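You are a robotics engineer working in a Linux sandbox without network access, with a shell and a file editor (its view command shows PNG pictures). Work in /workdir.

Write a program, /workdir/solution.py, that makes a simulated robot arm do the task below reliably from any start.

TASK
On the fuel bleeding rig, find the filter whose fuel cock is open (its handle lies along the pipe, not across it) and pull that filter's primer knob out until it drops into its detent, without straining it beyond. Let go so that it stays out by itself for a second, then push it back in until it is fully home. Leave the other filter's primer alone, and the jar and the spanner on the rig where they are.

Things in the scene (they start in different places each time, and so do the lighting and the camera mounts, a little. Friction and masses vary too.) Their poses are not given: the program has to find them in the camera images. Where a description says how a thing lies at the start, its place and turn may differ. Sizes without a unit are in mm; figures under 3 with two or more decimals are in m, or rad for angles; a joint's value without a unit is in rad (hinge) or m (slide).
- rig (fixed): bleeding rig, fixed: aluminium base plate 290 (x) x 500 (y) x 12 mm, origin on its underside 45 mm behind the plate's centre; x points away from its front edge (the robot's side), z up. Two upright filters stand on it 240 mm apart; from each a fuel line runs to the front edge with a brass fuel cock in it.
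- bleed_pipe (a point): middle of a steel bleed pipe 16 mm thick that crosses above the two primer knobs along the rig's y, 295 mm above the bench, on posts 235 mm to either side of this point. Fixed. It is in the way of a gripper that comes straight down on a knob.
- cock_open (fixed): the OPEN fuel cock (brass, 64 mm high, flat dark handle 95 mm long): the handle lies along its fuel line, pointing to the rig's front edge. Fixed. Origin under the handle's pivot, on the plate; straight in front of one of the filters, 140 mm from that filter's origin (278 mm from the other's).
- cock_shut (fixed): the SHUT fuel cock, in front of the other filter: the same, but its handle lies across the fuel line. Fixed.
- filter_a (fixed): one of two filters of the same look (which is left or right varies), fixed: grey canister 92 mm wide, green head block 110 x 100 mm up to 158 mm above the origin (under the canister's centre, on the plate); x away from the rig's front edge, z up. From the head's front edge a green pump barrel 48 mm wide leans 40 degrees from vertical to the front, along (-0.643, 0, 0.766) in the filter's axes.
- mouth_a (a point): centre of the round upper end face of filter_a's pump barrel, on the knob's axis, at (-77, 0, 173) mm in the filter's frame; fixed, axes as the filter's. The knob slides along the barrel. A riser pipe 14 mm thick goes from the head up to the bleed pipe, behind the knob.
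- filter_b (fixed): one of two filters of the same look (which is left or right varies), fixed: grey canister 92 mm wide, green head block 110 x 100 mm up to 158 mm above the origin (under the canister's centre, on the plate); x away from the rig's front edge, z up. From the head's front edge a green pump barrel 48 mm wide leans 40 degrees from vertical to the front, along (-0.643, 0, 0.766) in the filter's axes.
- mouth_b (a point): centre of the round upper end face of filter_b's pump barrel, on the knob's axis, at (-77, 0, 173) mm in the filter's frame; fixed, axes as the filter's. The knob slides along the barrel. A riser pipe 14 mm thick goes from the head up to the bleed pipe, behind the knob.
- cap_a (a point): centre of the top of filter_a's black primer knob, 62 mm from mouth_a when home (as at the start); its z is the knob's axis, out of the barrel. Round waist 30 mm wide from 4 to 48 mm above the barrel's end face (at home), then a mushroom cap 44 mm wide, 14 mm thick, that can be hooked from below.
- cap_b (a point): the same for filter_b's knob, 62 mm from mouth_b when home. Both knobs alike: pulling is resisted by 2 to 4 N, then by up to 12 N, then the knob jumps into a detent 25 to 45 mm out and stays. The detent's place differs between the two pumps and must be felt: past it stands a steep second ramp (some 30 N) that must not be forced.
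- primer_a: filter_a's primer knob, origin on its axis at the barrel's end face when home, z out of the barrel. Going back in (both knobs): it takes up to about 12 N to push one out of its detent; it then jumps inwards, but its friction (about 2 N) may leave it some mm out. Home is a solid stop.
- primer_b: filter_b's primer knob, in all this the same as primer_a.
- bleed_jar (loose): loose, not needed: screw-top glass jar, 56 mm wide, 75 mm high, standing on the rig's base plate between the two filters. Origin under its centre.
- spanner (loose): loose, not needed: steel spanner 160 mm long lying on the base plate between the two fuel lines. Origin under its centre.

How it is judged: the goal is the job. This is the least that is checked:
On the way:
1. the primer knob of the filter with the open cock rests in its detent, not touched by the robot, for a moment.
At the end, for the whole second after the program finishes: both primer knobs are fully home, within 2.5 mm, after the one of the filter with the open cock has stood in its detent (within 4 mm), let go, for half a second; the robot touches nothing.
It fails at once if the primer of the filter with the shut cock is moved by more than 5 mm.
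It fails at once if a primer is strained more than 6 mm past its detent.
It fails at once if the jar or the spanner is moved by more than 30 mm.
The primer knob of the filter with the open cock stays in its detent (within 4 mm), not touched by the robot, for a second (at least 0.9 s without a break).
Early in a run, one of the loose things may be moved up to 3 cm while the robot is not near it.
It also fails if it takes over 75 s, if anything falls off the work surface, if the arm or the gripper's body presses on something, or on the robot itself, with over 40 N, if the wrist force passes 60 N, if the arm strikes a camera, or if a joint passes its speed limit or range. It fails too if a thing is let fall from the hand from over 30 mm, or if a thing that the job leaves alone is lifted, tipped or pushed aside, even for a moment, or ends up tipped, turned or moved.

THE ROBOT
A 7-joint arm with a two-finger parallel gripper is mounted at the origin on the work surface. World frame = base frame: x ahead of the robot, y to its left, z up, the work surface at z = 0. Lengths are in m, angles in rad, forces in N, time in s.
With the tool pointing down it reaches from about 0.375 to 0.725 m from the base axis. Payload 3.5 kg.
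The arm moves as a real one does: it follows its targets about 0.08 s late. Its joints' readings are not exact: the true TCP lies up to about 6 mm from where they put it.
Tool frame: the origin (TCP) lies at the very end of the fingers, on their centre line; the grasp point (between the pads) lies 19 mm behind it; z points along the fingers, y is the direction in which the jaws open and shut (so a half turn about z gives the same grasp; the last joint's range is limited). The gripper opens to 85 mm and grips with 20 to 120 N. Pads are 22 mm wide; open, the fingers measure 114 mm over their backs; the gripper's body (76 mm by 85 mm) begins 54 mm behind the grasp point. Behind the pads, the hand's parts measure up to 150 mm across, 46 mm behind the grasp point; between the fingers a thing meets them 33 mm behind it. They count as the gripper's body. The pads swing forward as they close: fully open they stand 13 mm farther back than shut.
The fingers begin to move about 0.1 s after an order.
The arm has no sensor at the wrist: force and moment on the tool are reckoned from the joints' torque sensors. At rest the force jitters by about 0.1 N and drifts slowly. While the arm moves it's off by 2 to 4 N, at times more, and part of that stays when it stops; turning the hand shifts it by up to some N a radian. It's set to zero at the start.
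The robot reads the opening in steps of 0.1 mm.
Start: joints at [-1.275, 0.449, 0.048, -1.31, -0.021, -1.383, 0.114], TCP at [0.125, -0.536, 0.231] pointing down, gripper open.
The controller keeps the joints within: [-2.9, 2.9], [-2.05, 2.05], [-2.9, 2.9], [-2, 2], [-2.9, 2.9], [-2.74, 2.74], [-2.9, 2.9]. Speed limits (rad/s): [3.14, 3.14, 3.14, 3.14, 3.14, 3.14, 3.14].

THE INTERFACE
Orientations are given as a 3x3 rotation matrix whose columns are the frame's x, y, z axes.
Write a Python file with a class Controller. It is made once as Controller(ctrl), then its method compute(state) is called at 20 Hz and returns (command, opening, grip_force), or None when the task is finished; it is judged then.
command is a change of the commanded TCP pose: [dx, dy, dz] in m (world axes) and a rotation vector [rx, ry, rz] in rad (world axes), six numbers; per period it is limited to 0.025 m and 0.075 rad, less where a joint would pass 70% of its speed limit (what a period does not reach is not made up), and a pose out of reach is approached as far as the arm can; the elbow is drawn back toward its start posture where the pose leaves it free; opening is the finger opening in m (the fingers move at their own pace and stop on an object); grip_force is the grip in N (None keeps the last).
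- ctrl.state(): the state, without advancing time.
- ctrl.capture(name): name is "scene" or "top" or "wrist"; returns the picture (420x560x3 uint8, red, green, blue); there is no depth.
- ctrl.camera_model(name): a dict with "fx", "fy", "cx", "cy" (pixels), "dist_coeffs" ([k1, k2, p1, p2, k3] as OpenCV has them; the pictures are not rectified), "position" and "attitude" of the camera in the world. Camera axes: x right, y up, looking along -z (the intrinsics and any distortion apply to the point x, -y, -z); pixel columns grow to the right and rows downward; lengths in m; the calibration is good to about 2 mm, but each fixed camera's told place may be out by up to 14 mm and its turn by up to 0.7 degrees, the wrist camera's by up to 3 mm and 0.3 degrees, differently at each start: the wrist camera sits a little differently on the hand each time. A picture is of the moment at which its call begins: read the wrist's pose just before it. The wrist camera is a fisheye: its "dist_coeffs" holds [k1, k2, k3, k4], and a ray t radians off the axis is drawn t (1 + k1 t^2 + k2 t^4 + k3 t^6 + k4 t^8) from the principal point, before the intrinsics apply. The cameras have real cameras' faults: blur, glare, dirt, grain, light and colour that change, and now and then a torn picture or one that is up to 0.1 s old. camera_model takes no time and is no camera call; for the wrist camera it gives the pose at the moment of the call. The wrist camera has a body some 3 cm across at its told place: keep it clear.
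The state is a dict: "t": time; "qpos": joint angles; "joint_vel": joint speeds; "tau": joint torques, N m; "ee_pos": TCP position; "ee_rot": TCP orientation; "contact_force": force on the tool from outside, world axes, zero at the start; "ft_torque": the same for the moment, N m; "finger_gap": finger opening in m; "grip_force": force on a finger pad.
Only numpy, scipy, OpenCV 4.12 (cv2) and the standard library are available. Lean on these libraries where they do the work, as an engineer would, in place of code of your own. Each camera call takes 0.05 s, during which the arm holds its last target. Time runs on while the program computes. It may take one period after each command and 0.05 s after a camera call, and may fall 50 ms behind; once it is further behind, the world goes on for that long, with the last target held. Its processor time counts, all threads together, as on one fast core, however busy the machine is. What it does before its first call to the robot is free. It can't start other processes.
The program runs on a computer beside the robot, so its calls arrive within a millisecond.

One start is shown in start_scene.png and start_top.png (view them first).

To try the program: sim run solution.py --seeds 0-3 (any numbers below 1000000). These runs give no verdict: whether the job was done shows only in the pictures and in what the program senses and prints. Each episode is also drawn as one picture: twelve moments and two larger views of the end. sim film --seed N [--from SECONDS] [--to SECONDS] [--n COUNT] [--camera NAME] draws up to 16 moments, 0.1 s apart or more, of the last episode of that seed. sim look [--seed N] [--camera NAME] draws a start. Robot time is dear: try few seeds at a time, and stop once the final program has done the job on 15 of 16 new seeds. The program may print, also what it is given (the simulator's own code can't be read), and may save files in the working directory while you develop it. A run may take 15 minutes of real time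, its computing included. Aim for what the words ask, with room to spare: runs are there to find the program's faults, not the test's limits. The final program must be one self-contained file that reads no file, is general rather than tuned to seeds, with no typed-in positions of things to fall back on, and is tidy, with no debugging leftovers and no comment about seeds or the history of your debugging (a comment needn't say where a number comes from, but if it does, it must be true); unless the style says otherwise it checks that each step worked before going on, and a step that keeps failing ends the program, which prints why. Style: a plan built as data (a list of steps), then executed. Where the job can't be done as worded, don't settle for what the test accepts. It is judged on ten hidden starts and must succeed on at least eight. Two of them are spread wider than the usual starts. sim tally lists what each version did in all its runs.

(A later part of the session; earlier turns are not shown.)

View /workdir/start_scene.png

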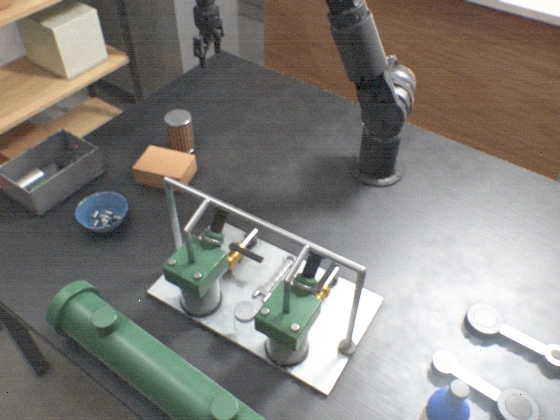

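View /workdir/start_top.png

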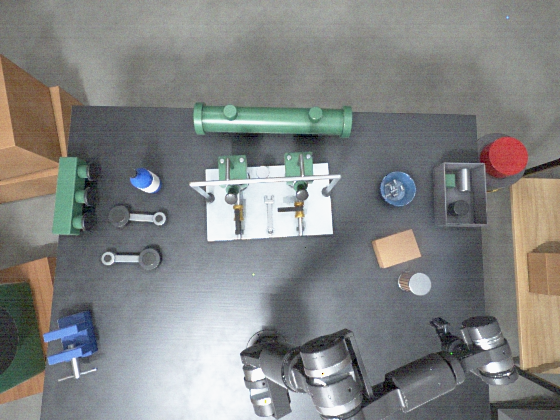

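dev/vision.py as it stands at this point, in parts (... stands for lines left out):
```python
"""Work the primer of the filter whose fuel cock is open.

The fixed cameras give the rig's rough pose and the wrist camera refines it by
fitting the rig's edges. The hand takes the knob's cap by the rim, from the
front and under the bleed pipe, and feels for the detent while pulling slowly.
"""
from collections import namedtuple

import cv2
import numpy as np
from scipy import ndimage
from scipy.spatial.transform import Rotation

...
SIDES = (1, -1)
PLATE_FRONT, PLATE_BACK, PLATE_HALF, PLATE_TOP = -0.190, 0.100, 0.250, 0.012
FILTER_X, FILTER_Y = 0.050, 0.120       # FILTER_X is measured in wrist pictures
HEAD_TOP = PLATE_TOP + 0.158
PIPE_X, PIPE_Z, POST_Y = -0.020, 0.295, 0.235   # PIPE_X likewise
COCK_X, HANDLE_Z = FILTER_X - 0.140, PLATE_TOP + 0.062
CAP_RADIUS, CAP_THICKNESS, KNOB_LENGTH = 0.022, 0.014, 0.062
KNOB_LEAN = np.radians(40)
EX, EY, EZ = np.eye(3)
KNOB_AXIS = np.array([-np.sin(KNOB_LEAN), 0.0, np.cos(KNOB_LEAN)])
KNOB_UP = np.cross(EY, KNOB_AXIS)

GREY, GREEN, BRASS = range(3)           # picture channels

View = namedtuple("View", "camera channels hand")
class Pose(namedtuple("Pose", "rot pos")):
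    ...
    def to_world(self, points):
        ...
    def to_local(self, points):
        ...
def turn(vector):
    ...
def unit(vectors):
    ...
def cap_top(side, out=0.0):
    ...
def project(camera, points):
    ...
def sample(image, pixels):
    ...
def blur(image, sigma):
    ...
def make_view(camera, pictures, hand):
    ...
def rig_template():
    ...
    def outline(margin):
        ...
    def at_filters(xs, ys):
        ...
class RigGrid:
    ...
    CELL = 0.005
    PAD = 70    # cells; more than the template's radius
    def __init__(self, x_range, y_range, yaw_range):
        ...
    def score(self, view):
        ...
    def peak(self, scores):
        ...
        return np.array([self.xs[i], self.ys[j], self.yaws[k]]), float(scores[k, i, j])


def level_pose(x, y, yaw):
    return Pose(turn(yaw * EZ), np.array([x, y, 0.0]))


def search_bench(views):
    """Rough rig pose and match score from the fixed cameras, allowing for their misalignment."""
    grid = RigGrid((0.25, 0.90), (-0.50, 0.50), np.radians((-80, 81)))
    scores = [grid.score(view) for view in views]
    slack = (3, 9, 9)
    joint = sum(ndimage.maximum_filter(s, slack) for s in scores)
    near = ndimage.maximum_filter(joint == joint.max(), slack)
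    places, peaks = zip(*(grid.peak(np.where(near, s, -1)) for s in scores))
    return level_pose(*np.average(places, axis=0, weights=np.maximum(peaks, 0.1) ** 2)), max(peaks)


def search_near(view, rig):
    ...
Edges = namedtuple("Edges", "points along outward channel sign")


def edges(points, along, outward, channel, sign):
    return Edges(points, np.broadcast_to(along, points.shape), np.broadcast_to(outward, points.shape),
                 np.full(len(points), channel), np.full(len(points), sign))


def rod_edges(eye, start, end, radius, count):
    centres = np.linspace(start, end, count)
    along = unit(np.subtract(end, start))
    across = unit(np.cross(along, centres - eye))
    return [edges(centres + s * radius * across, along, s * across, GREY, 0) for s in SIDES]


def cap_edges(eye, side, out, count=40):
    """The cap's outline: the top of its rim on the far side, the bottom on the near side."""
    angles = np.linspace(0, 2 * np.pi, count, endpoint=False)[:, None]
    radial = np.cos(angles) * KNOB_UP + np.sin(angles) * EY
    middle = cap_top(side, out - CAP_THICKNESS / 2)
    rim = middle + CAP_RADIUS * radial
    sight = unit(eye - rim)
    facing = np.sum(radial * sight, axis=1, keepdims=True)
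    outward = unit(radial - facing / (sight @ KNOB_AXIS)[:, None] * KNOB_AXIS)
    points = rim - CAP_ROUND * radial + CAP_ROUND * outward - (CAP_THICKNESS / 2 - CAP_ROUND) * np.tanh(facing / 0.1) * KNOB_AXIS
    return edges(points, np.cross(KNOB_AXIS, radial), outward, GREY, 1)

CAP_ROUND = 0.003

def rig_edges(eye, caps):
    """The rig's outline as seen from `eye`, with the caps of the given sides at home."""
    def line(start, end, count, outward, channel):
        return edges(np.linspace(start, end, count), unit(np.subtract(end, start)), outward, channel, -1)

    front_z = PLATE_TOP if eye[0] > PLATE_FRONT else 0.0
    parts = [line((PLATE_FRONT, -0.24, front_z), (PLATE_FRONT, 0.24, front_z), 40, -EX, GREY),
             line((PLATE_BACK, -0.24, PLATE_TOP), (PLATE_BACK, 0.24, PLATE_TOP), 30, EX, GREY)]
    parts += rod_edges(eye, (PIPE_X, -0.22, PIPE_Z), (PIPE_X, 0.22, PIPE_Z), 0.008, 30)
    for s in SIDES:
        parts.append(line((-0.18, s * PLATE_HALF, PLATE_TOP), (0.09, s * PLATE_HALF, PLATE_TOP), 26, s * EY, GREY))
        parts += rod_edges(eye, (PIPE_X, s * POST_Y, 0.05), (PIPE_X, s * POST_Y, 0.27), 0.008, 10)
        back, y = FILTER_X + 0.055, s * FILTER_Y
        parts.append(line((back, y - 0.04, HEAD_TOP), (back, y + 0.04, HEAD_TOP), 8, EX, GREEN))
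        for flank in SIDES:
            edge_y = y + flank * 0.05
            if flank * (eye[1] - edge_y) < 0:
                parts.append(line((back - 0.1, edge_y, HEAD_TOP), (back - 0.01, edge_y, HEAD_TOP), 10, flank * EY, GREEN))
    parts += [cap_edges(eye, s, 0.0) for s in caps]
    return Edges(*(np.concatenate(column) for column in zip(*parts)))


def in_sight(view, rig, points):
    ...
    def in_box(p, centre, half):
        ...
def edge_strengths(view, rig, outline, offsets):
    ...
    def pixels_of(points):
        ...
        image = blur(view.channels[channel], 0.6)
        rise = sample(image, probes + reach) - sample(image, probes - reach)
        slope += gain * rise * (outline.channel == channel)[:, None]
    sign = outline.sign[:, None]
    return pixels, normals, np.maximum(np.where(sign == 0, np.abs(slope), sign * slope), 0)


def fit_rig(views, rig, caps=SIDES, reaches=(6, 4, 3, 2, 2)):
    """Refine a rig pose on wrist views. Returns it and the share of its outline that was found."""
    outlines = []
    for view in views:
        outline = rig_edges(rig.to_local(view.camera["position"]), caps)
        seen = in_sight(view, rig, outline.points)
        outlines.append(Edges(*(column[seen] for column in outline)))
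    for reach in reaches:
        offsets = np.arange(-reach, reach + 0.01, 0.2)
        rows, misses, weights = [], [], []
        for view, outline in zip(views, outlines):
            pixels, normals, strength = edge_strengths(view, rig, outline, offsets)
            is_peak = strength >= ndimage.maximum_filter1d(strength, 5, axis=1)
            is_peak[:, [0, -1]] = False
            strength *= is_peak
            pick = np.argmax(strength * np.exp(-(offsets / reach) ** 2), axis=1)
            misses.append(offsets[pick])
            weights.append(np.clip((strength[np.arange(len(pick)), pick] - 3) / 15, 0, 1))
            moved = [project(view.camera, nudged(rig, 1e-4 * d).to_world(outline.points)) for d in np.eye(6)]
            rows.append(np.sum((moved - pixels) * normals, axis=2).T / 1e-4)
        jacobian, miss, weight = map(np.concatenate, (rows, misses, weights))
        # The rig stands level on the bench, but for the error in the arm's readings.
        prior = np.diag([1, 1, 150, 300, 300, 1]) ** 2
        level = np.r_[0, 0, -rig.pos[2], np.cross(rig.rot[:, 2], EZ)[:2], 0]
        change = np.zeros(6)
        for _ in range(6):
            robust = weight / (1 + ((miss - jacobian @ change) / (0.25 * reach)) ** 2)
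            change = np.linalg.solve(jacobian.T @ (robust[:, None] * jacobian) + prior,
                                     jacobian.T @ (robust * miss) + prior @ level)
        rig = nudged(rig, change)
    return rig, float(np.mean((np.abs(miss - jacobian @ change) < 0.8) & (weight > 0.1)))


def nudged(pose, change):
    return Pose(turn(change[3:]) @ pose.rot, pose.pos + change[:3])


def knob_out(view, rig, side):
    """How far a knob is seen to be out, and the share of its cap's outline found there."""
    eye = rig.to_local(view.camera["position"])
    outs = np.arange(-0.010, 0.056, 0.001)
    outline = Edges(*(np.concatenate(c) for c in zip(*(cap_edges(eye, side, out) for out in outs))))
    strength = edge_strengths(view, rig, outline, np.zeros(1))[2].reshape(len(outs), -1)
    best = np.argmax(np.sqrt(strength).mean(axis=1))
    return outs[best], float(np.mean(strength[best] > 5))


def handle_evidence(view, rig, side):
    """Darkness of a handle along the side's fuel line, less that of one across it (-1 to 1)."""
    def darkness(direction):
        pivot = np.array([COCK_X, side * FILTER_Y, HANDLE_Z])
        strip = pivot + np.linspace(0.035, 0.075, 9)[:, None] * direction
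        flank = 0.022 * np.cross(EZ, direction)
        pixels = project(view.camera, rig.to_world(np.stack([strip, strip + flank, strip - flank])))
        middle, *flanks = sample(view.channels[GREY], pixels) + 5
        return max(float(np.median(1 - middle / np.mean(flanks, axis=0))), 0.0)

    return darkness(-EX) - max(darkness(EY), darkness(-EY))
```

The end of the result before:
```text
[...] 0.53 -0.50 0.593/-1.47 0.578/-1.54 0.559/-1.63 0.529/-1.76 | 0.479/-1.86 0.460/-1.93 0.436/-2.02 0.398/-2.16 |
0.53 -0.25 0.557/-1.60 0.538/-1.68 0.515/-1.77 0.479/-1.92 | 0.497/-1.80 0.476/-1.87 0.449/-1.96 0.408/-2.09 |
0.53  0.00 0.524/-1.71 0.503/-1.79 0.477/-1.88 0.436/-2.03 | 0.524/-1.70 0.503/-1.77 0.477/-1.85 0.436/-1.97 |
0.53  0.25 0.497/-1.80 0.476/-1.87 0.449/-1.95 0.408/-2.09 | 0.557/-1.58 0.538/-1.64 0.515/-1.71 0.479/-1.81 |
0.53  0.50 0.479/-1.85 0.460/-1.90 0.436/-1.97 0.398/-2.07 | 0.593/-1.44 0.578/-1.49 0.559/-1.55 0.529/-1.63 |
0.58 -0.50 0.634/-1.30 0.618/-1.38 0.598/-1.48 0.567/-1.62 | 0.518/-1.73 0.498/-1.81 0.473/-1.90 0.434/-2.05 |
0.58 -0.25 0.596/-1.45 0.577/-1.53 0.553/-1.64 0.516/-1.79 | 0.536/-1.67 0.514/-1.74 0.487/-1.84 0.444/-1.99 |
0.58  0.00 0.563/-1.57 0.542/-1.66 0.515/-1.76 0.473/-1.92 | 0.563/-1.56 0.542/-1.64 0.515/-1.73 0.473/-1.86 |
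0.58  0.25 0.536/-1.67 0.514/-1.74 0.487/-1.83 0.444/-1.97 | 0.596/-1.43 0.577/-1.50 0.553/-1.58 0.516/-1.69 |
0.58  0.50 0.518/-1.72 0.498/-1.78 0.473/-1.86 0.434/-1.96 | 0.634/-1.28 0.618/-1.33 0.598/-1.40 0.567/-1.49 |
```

```bash
cd /workdir; python3 - <<'E'
s=open('dev/vision.py').read()
s=s.replace("CAP_ROUND = 0.003\n\n","")
s=s.replace("KNOB_LEAN = np","CAP_ROUND = 0.003                       # rounding of the cap's rim\nKNOB_LEAN = np")
s=s.replace('''    points = rim - CAP_ROUND * radial + CAP_ROUND * outward - (CAP_THICKNESS / 2 - CAP_ROUND) * np.tanh(facing / 0.1) * KNOB_AXIS
    return edges(points, np.cross(KNOB_AXIS, radial), outward, GREY, 1)
''','''    rise = -(CAP_THICKNESS / 2 - CAP_ROUND) * np.tanh(facing / 0.1)
    points = rim + rise * KNOB_AXIS + CAP_ROUND * (outward - radial)
    return edges(points, np.cross(KNOB_AXIS, radial), outward, GREY, 1)

''')
s=s.replace("from collections import namedtuple","from collections import Counter, namedtuple")
s=s.replace('''def rod_edges(''','''def joined(parts):
    return Edges(*(np.concatenate(column) for column in zip(*parts)))


def rod_edges(''')
s=s.replace('''    parts += [cap_edges(eye, s, 0.0) for s in caps]
    return Edges(*(np.concatenate(column) for column in zip(*parts)))''','''    return joined(parts + [cap_edges(eye, s, 0.0) for s in caps])''')
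s=s.replace("Edges(*(np.concatenate(c) for c in zip(*(cap_edges(eye, side, out) for out in outs))))","joined(cap_edges(eye, side, out) for out in outs)")
# move nudged next to Pose helpers
nd='''def nudged(pose, change):
    return Pose(turn(change[3:]) @ pose.rot, pose.pos + change[:3])


'''
s=s.replace(nd,'').replace("def unit(",nd.replace("change):\n","change):\n    \"\"\"The pose after a shift and a turn (six numbers, world axes).\"\"\"\n")+"def unit(")
a=s.index("def fit_rig");b=s.index("def knob_out")
s=s[:a]+'''def fit_rig(view, rig, caps=SIDES):
    """Refine a rig pose on a wrist view. Returns it and the share of its outline that was found."""
    outline = rig_edges(rig.to_local(view.camera["position"]), caps)
    seen = in_sight(view, rig, outline.points)
    outline = Edges(*(column[seen] for column in outline))
    # The rig stands level on the bench, but for the error in the arm's readings.
    prior = np.diag([1, 1, 150, 300, 300, 1]) ** 2
    for reach in (6, 4, 3, 2, 2):
        offsets = np.arange(-reach, reach + 0.01, 0.2)
        pixels, normals, strength = edge_strengths(view, rig, outline, offsets)
        strength *= strength >= ndimage.maximum_filter1d(strength, 5, axis=1)
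        strength[:, [0, -1]] = 0
        pick = np.argmax(strength * np.exp(-(offsets / reach) ** 2), axis=1)
        miss = offsets[pick]
        weight = np.clip((strength[np.arange(len(pick)), pick] - 3) / 15, 0, 1)
        moved = [project(view.camera, nudged(rig, 1e-4 * d).to_world(outline.points)) for d in np.eye(6)]
        jacobian = np.sum((moved - pixels) * normals, axis=2).T / 1e-4
        level = np.r_[0, 0, -rig.pos[2], np.cross(rig.rot[:, 2], EZ)[:2], 0]
        change = np.zeros(6)
        for _ in range(6):
            robust = weight / (1 + ((miss - jacobian @ change) / (0.25 * reach)) ** 2)
            change = np.linalg.solve(jacobian.T @ (robust[:, None] * jacobian) + prior,
                                     jacobian.T @ (robust * miss) + prior @ level)
        rig = nudged(rig, change)
    return rig, float(np.mean((np.abs(miss - jacobian @ change) < 0.8) & (weight > 0.1)))


'''+s[b:]
s+='''

# ------------------------------------------------------------------ the arm

PERIOD = 0.05
HOLD = np.zeros(6)
OPEN, SHUT, GRIP_FORCE = 0.085, 0.0, 40.0
SHOULDER, WRIST_TO_TCP = np.array([0.0, 0.0, 0.248]), 0.321     # fitted to joint and TCP readings
MIN_WRIST_REACH = 0.475     # nearer to the shoulder than this, the elbow nears its limit
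MIN_TILT, MAX_TILT = 0.15, 0.45     # of the hand from vertical; less would bring it against the pipe
CAP_IN_HAND = np.array([0.002, 0.0, -0.018])    # the gripped cap's middle in the tool frame


class StepFailed(Exception):
    """A step's check did not pass."""


def require(condition, problem):
    if not condition:
        raise StepFailed(problem)


def hand_rotation(rig, tilt):
    """Fingers down and tilted towards the rig's back, jaws across the rig, camera at the back."""
    fingers = np.array([np.sin(tilt), 0.0, -np.cos(tilt)])
    return rig.rot @ np.column_stack([np.cross(-EY, fingers), -EY, fingers])


def grasp_pose(rig, side, tilt, out):
    """The hand's pose round the cap of a knob that is `out` from home."""
    rot = hand_rotation(rig, tilt)
    return Pose(rot, rig.to_world(cap_top(side, out - CAP_THICKNESS / 2)) - rot @ CAP_IN_HAND)


def choose_tilt(rig, side):
    """The largest tilt, so the most room under the bleed pipe, that the elbow allows."""
    for tilt in np.linspace(MAX_TILT, MIN_TILT, 13):
        hand = grasp_pose(rig, side, tilt, 0.04)
        if np.linalg.norm(hand.pos - WRIST_TO_TCP * hand.rot[:, 2] - SHOULDER) >= MIN_WRIST_REACH:
            break
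    return tilt


class Arm:
    """Motions are generators that yield one change of the commanded pose a period."""

    def __init__(self, ctrl):
        self.ctrl = ctrl
        self.state = None
        self.target = None
        self.opening = OPEN
        self.force_zero = np.zeros(3)

    @property
    def pose(self):
        return Pose(self.state["ee_rot"], self.state["ee_pos"])

    @property
    def force(self):
        return self.state["contact_force"] - self.force_zero

    def sense(self, state):
        self.state = state
        if self.target is None:
            self.target = self.pose

    def command(self, change):
        self.target = nudged(self.target, change)
        return change, self.opening, GRIP_FORCE

    def look(self, name="wrist"):
        first = self.ctrl.capture(name)
        state, camera = self.ctrl.state(), self.ctrl.camera_model(name)
        pictures = [first, self.ctrl.capture(name), self.ctrl.capture(name)]
        return make_view(camera, pictures, Pose(state["ee_rot"], state["ee_pos"]))

    def wait(self, seconds):
        for _ in range(round(seconds / PERIOD)):
            yield HOLD

    def settle(self):
        """Wait until the free hand stands still, and take its pose as the commanded one."""
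        track = []
        while len(track) < 30 and (len(track) < 6 or np.ptp(track[-5:], axis=0).max() > 3e-4):
            yield HOLD
            track.append(self.pose.pos)
        self.target = self.pose

    def glide(self, goal, speed, force_limit=25.0):
        """A straight minimum-jerk move that stops if the hand meets something."""
        change = np.r_[goal.pos - self.target.pos, Rotation.from_matrix(goal.rot @ self.target.rot.T).as_rotvec()]
        seconds = 1.9 * max(np.linalg.norm(change[:3]) / speed, np.linalg.norm(change[3:]) / 0.9, 0.3)
        u = np.linspace(0, 1, round(seconds / PERIOD) + 1)
        before = self.force
        for share in np.diff(u ** 3 * (10 - 15 * u + 6 * u * u)):
            yield share * change
            require(np.linalg.norm(self.force - before) < force_limit, "the hand met something on its way")

    def move(self, goal, speed, force_limit=25.0):
        """Glide to a pose, come to rest and check that it was reached."""
        yield from self.glide(goal, speed, force_limit)
        yield from self.settle()
        miss = np.linalg.norm(self.pose.pos - goal.pos)
        require(miss < 0.005, f"the hand stopped {miss * 1000:.0f} mm from its goal")

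    def zero_force(self):
        readings = []
        for _ in range(4):
            yield HOLD
            readings.append(self.state["contact_force"])
        self.force_zero = np.mean(readings, axis=0)

    def set_fingers(self, opening):
        """Order an opening and wait until the fingers have stopped."""
        self.opening = opening
        gaps = []
        while len(gaps) < 40 and (len(gaps) < 8 or np.ptp(gaps[-4:]) > 3e-4):
            yield HOLD
            gaps.append(self.state["finger_gap"])


# ------------------------------------------------------------------ the job

TRAVEL_HEIGHT = PIPE_Z + 0.08
SURVEY_SPOTS = [(-0.13, 0.0), (-0.11, 0.08), (-0.11, -0.08), (-0.08, 0.0)]  # over the rig, in its frame
SURVEY_TILT = 0.3
STAND_OFF = 0.06            # along the knob's axis, from the grasp at home
MIN_MATCH, MIN_OUTLINE, MIN_CAP_OUTLINE, MIN_HANDLE_LEAD = 1.8, 0.4, 0.45, 0.3

STROKE_SPEED, CREEP_SPEED = 0.010, 0.003
DETENT_NEAREST, DETENT_FARTHEST = 0.025, 0.045
GIVE = 0.005                # most by which the hand leads the knob, as arm and grip flex
RISE = 6.0                  # N above the sliding friction that marks a ramp
HUMP_LENGTH = 0.012         # from feeling the hump to just short of the detent, at most
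STROKE_FORCE_LIMIT = 35.0
HOME_FORCE = 14.0
REST_TIME = 1.5


class Job:
    """The steps of the plan, and what they have found out."""

    def __init__(self, arm):
        self.arm = arm
        self.rig = None
        self.side = None
        self.tilt = None
        self.out = 0.0              # how far the knob is believed to be out
        self.surveys = 0
        self.left_lead = 0.0        # summed evidence that the left cock is the open one
        self.push_peak = 0.0

    @property
    def axis(self):
        return self.rig.rot @ KNOB_AXIS

    def grasp(self, out):
        return grasp_pose(self.rig, self.side, self.tilt, out)

    def hand_out(self):
        """The commanded place of the hand along the knob's axis, from the grasp at home."""
        return (self.arm.target.pos - self.grasp(0.0).pos) @ self.axis

    def holding(self):
        return abs(self.arm.state["finger_gap"] - 2 * CAP_RADIUS) < 0.005

    def slide(self, speed):
        """One period along the knob's axis, giving way to side loads. Returns the outward pull, N."""
        across = self.arm.force - (self.arm.force @ self.axis) * self.axis
        give_way = unit(across) * np.clip(2e-5 * (np.linalg.norm(across) - 6.0), 0, 3e-4)
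        yield np.r_[speed * PERIOD * self.axis + give_way, 0, 0, 0]
        require(self.holding(), "the cap slipped from the fingers")
        require(np.linalg.norm(self.arm.force) < STROKE_FORCE_LIMIT, "the knob resists too hard")
        return -self.arm.force @ self.axis

    def see_knob(self):
        """How far the knob is seen to be out, or None if the picture does not show it well."""
        view = self.arm.look()
        rig, found = fit_rig(view, self.rig, caps=())
        out, cap_found = knob_out(view, rig, self.side)
        return out if found > MIN_OUTLINE and cap_found > MIN_CAP_OUTLINE else None

    def find_rig(self):
        yield from self.arm.wait(0.2)
        self.rig, match = search_bench([self.arm.look("top"), self.arm.look("scene")])
        require(match > MIN_MATCH, "the fixed cameras do not show the rig")

    def rise(self):
        target = self.arm.target
        yield from self.arm.glide(Pose(target.rot, np.r_[target.pos[:2], TRAVEL_HEIGHT]), 0.25)

    def survey(self):
        spot = SURVEY_SPOTS[self.surveys % len(SURVEY_SPOTS)]
        self.surveys += 1
        goal = Pose(hand_rotation(self.rig, SURVEY_TILT), self.rig.to_world(np.r_[spot, TRAVEL_HEIGHT]))
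        yield from self.arm.glide(goal, 0.35)
        yield from self.arm.settle()
        view = self.arm.look()
        rig, found = max((fit_rig(view, start) for start in (search_near(view, self.rig), self.rig)),
                         key=lambda fit: fit[1])
        require(found > MIN_OUTLINE, "the wrist camera does not show the rig's outline")
        self.rig = rig
        self.left_lead += handle_evidence(view, rig, 1) - handle_evidence(view, rig, -1)
        require(abs(self.left_lead) > MIN_HANDLE_LEAD, "cannot tell which cock is open")
        self.side = 1 if self.left_lead > 0 else -1
        self.tilt = choose_tilt(rig, self.side)

    def line_up(self):
        yield from self.arm.glide(self.grasp(STAND_OFF), 0.2)
        yield from self.arm.settle()
        view = self.arm.look()
        rig, found = fit_rig(view, self.rig)
        require(found > MIN_OUTLINE, "the rig's outline is not where it was")
        require(handle_evidence(view, rig, self.side) > -0.1, "from close by, this cock looks shut")
        self.rig = rig

    def close_in(self):
        yield from self.arm.move(self.grasp(self.out), 0.07, force_limit=15.0)

    def grip(self):
        yield from self.arm.zero_force()
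        yield from self.arm.set_fingers(SHUT)
        require(self.holding(), f"the fingers closed to {self.arm.state['finger_gap'] * 1000:.0f} mm, not on the cap")
        for _ in range(6):
            yield from self.slide(0.0)

    def pull(self):
        """Over the hump, through the slack behind it, up to the foot of the second ramp.

        The hump judders and can take as much force as the second ramp's lower part,
        so the two are told apart by their order and not by their height.
        """
        def step(speed):
            require(self.hand_out() < DETENT_FARTHEST + 2 * GIVE, "felt no detent within its range")
            pull = yield from self.slide(speed)
            self.out = self.hand_out()
            return pull

        pulls = []
        while self.hand_out() < 0.009:
            pulls.append((yield from step(STROKE_SPEED)))
        friction = np.median(pulls[-10:])
        while min(pulls[-2:]) < friction + RISE:
            pulls.append((yield from step(STROKE_SPEED)))
        hump = self.out
        while max(pulls[-4:]) > friction + RISE / 2 and self.out < hump + HUMP_LENGTH:
            pulls.append((yield from step(STROKE_SPEED)))
        while pulls[-1] < friction + RISE:
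            pulls.append((yield from step(CREEP_SPEED)))
        ramp = self.out
        while self.hand_out() > ramp - 0.002:
            yield from step(-STROKE_SPEED / 2)
        require(ramp > max(hump + 0.008, DETENT_NEAREST - 0.002), "the knob caught short of its detent")

    def let_go(self):
        yield from self.arm.set_fingers(OPEN)
        require(self.arm.state["finger_gap"] > OPEN - 0.01, "the fingers did not open")

    def rest(self):
        yield from self.arm.wait(REST_TIME)
        seen = self.see_knob()
        if seen is not None:
            pulled, self.out = self.out, seen
            require(abs(seen - pulled) < 0.007, f"the knob stands {seen * 1000:.0f} mm out, not {pulled * 1000:.0f}")

    def push(self):
        """Back over the hump, then gently against the stop, where the force is kept up until release."""
        self.push_peak = 0.0
        while self.hand_out() > 2 * GIVE:
            self.push_peak = max(self.push_peak, -(yield from self.slide(-STROKE_SPEED)))
            self.out = self.hand_out()
        self.out = 0.0
        while -(yield from self.slide(-STROKE_SPEED / 2)) < HOME_FORCE:
            require(self.hand_out() > -2 * GIVE, "felt no stop at home")
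        yield from self.arm.wait(0.2)

    def check_home(self):
        yield from self.arm.settle()
        seen = self.see_knob()
        if seen is not None and seen > 0.0025:
            self.out = seen
            raise StepFailed(f"the knob is still {seen * 1000:.0f} mm out")

    def confirm_detent(self):
        yield HOLD
        require(self.push_peak > RISE + 1, "the knob came back too easily to have been in its detent")

    def withdraw(self):
        yield from self.arm.glide(self.grasp(STAND_OFF), 0.1)
        yield from self.arm.settle()


# ----------------------------------------------------------------- the plan

# If a step fails, its `undo` actions run and the plan resumes at the step named in `resume`.
Step = namedtuple("Step", "name action undo resume")

RESET_KNOB = (Job.let_go, Job.close_in, Job.grip, Job.push, Job.let_go, Job.withdraw)
BACK_OFF = (Job.let_go, Job.withdraw)

PLAN = [
    Step("find the rig", Job.find_rig, (), "find the rig"),
    Step("rise", Job.rise, (), "rise"),
    Step("read the cocks", Job.survey, (), "read the cocks"),
    Step("line up", Job.line_up, (), "rise"),
    Step("close in", Job.close_in, BACK_OFF, "line up"),
    Step("grip to pull", Job.grip, BACK_OFF, "line up"),
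    Step("pull into the detent", Job.pull, RESET_KNOB, "line up"),
    Step("let go in the detent", Job.let_go, (), "let go in the detent"),
    Step("let it stand", Job.rest, RESET_KNOB, "line up"),
    Step("return to the cap", Job.close_in, BACK_OFF, "return to the cap"),
    Step("grip to push", Job.grip, BACK_OFF, "return to the cap"),
    Step("push home", Job.push, (Job.let_go,), "return to the cap"),
    Step("let go at home", Job.let_go, (), "let go at home"),
    Step("check it is home", Job.check_home, (), "return to the cap"),
    Step("confirm the detent", Job.confirm_detent, BACK_OFF, "line up"),
    Step("withdraw", Job.withdraw, (), "withdraw"),
]
MAX_TRIES = 3
TIME_LIMIT = 73.0


def execute(plan, job):
    names = [step.name for step in plan]
    failures = Counter()
    index = 0
    while index < len(plan):
        step = plan[index]
        try:
            yield from step.action(job)
            index += 1
        except StepFailed as problem:
            print(f"'{step.name}' failed: {problem}")
            failures[step.name] += 1
            for action in step.undo:
                yield from action(job)
            require(failures[step.name] < MAX_TRIES, f"'{step.name}' keeps failing: {problem}")
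            index = names.index(step.resume)


class Controller:
    def __init__(self, ctrl):
        self.arm = Arm(ctrl)
        self.job = Job(self.arm)
        self.motion = self.run()

    def run(self):
        try:
            yield from execute(PLAN, self.job)
            print(f"Done: primed the {'left' if self.job.side > 0 else 'right'} filter.")
        except StepFailed as problem:
            print(f"Giving up: {problem}")
            yield from self.arm.set_fingers(OPEN)

    def compute(self, state):
        if state["t"] > TIME_LIMIT:
            print("Giving up: out of time")
            return None
        self.arm.sense(state)
        change = next(self.motion, None)
        return None if change is None else self.arm.command(change)
'''
open('solution.py','w').write(s)
E
cat > dev/logger.py <<'E'

import pickle,time
_C=Controller; _look=Arm.look; _mv=make_view; SHOTS=[]; TAG=['']
def make_view(cam,pics,hand):
    SHOTS.append((TAG[0],cam,pics,tuple(hand))); return _mv(cam,pics,hand)
def _wrap(n):
    f=globals()[n]
    def g(*a,**k):
        r=f(*a,**k)
        print(' ',TAG[0],n,np.round(np.hstack([r[0].pos,np.arctan2(r[0].rot[1,0],r[0].rot[0,0]),r[1]]) if isinstance(r,tuple) and isinstance(r[0],Pose) else r,4)); return r
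    globals()[n]=g
for n in('search_bench','fit_rig','knob_out','handle_evidence','choose_tilt'): _wrap(n)
def _tag(st):
    def g(job):
        TAG[0]=st.action.__name__+('2' if st.name=='return to the cap' else ''); yield from st.action(job)
        if st.action in(Job.pull,Job.push): print(' ',TAG[0],'out %.4f hand %.4f peak %.1f'%(job.out,job.hand_out(),job.push_peak))
    return st._replace(action=g)
PLAN[:]=[_tag(s) for s in PLAN]
np.set_printoptions(suppress=True)
class Controller(_C):
    log=[]
    def compute(s,st):
        r=super().compute(st); s.log.append(dict(st,tag=TAG[0],T=s.arm.target.pos))
        if r is None:
            fn='/workdir/data/r_%d.pkl'%time.time_ns(); print(fn,'q4min %.3f'%min(l['qpos'][3] for l in s.log))
            pickle.dump((s.log,SHOTS,tuple(s.job.rig),s.job.side),open(fn,'wb'))
        return r
E
cat solution.py dev/logger.py > dev/logged.py; sim run dev/logged.py --seeds 0-3; python3 dev/plot.py $(ls data/r_* | head -2); cp /tmp/a.png /tmp/b.png;python3 dev/plot.py $(ls data/r_* | tail -2)
```

View /tmp/b.png

View /tmp/a.png

```text
seed 0: ran (32.7 s, 0.4 s of it while the program computed)
  peaks (forces smoothed over 0.04 s; joint_speed as a share of its limit): {'wrist_N': 21.38, 'joint_speed': 0.21}
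  printed:
      find_rig search_bench [ 0.5525 -0.1275  0.     -0.6981  4.4916]
      survey fit_rig [ 0.5655 -0.1476 -0.009  -0.8236  0.3179]
      survey fit_rig [ 0.5624 -0.1257  0.002  -0.7012  0.6679]
      survey handle_evidence 0.1044
      survey handle_evidence -0.1211
    'read the cocks' failed: cannot tell which cock is open
      survey fit_rig [ 0.5618 -0.1253  0.0007 -0.7012  0.6856]
      survey fit_rig [ 0.5617 -0.1253  0.0011 -0.7013  0.6628]
      survey handle_evidence 0.0729
      survey handle_evidence -0.1868
      survey choose_tilt 0.45
      line_up fit_rig [ 0.5614 -0.1257 -0.0011 -0.702   0.5891]
      line_up handle_evidence 0.1345
      pull out 0.0429 hand 0.0429 peak 0.0
      rest fit_rig [ 0.5616 -0.125  -0.0011 -0.704   0.8198]
      rest knob_out [0.043 0.525]
      push out 0.0000 hand -0.0005 peak 17.7
      check_home fit_rig [ 0.5616 -0.1256 -0.0027 -0.7014  0.7053]
      check_home knob_out [-0.     0.575]
    Done: primed the left filter.
    /workdir/data/r_1799215033115211776.pkl q4min -1.656
seed 1: ran (29.25 s, 0.4 s of it while the program computed)
  peaks (forces smoothed over 0.04 s; joint_speed as a share of its limit): {'wrist_N': 23.85, 'joint_speed': 0.21}
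  printed:
      find_rig search_bench [ 0.5247 -0.0269  0.      0.1047  4.6994]
      survey fit_rig [ 0.53   -0.0352 -0.0005  0.1178  0.7814]
      survey fit_rig [ 0.5299 -0.0353 -0.0007  0.118   0.7722]
      survey handle_evidence -0.3311
      survey handle_evidence 0.7208
      survey choose_tilt 0.4
      line_up fit_rig [ 0.5296 -0.035   0.0002  0.1169  0.6806]
      line_up handle_evidence 0.7346
      pull out 0.0329 hand 0.0329 peak 0.0
      rest fit_rig [ 0.5295 -0.0349  0.0004  0.1162  0.8871]
      rest knob_out [0.03  0.775]
      push out 0.0000 hand -0.0019 peak 20.1
      check_home fit_rig [ 0.5293 -0.0353  0.0006  0.1157  0.7755]
      check_home knob_out [-0.001  0.725]
    Done: primed the right filter.
    /workdir/data/r_1799215026699293527.pkl q4min -1.801
seed 2: ran (31.56 s, 0.41 s of it while the program computed)
  peaks (forces smoothed over 0.04 s; joint_speed as a share of its limit): {'wrist_N': 20.58, 'joint_speed': 0.21}
  printed:
      find_rig search_bench [ 0.596  -0.0071  0.      0.1396  4.6893]
      survey fit_rig [ 0.5924 -0.0156 -0.0023  0.1509  0.7128]
      survey fit_rig [ 0.5924 -0.0154 -0.0024  0.1504  0.7189]
      survey handle_evidence 0.5348
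      survey handle_evidence -0.3467
      survey choose_tilt 0.375
      line_up fit_rig [ 0.5902 -0.0144 -0.001   0.1505  0.6684]
      line_up handle_evidence 0.3743
      pull out 0.0426 hand 0.0426 peak 0.0
      rest fit_rig [ 0.5901 -0.014  -0.0011  0.1502  0.8319]
      rest knob_out [0.042 0.7  ]
      push out 0.0000 hand -0.0010 peak 21.0
      check_home fit_rig [ 0.5896 -0.0137 -0.0009  0.1495  0.7742]
      check_home knob_out [-0.001  0.75 ]
    Done: primed the left filter.
    /workdir/data/r_1799215030280911148.pkl q4min -1.900
seed 3: ran (29.82 s, 0.38 s of it while the program computed)
  peaks (forces smoothed over 0.04 s; joint_speed as a share of its limit): {'wrist_N': 23.57, 'joint_speed': 0.21}
  printed:
      find_rig search_bench [0.608  0.0131 0.     0.2094 4.4824]
      survey fit_rig [0.6081 0.0277 0.0009 0.2161 0.7361]
      survey fit_rig [0.6081 0.0278 0.0009 0.2168 0.7402]
      survey handle_evidence -0.4476
      survey handle_evidence 0.6072
      survey choose_tilt 0.45
      line_up fit_rig [0.608  0.027  0.0022 0.2163 0.7202]
      line_up handle_evidence 0.6167
      pull out 0.0304 hand 0.0304 peak 0.0
      rest fit_rig [0.6077 0.0275 0.0026 0.2145 0.8333]
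      rest knob_out [0.03 0.8 ]
      push out 0.0000 hand -0.0024 peak 21.7
      check_home fit_rig [0.6075 0.0278 0.0021 0.2149 0.8077]
      check_home knob_out [-0.001  0.85 ]
    Done: primed the right filter.
    /workdir/data/r_1799215028696640465.pkl q4min -1.680
seed 0 drawn, picture: /workdir/pics/film_10_0.png
seed 1 drawn, picture: /workdir/pics/film_10_1.png
seed 2 drawn, picture: /workdir/pics/film_10_2.png
seed 3 drawn, picture: /workdir/pics/film_10_3.png
4 run
```

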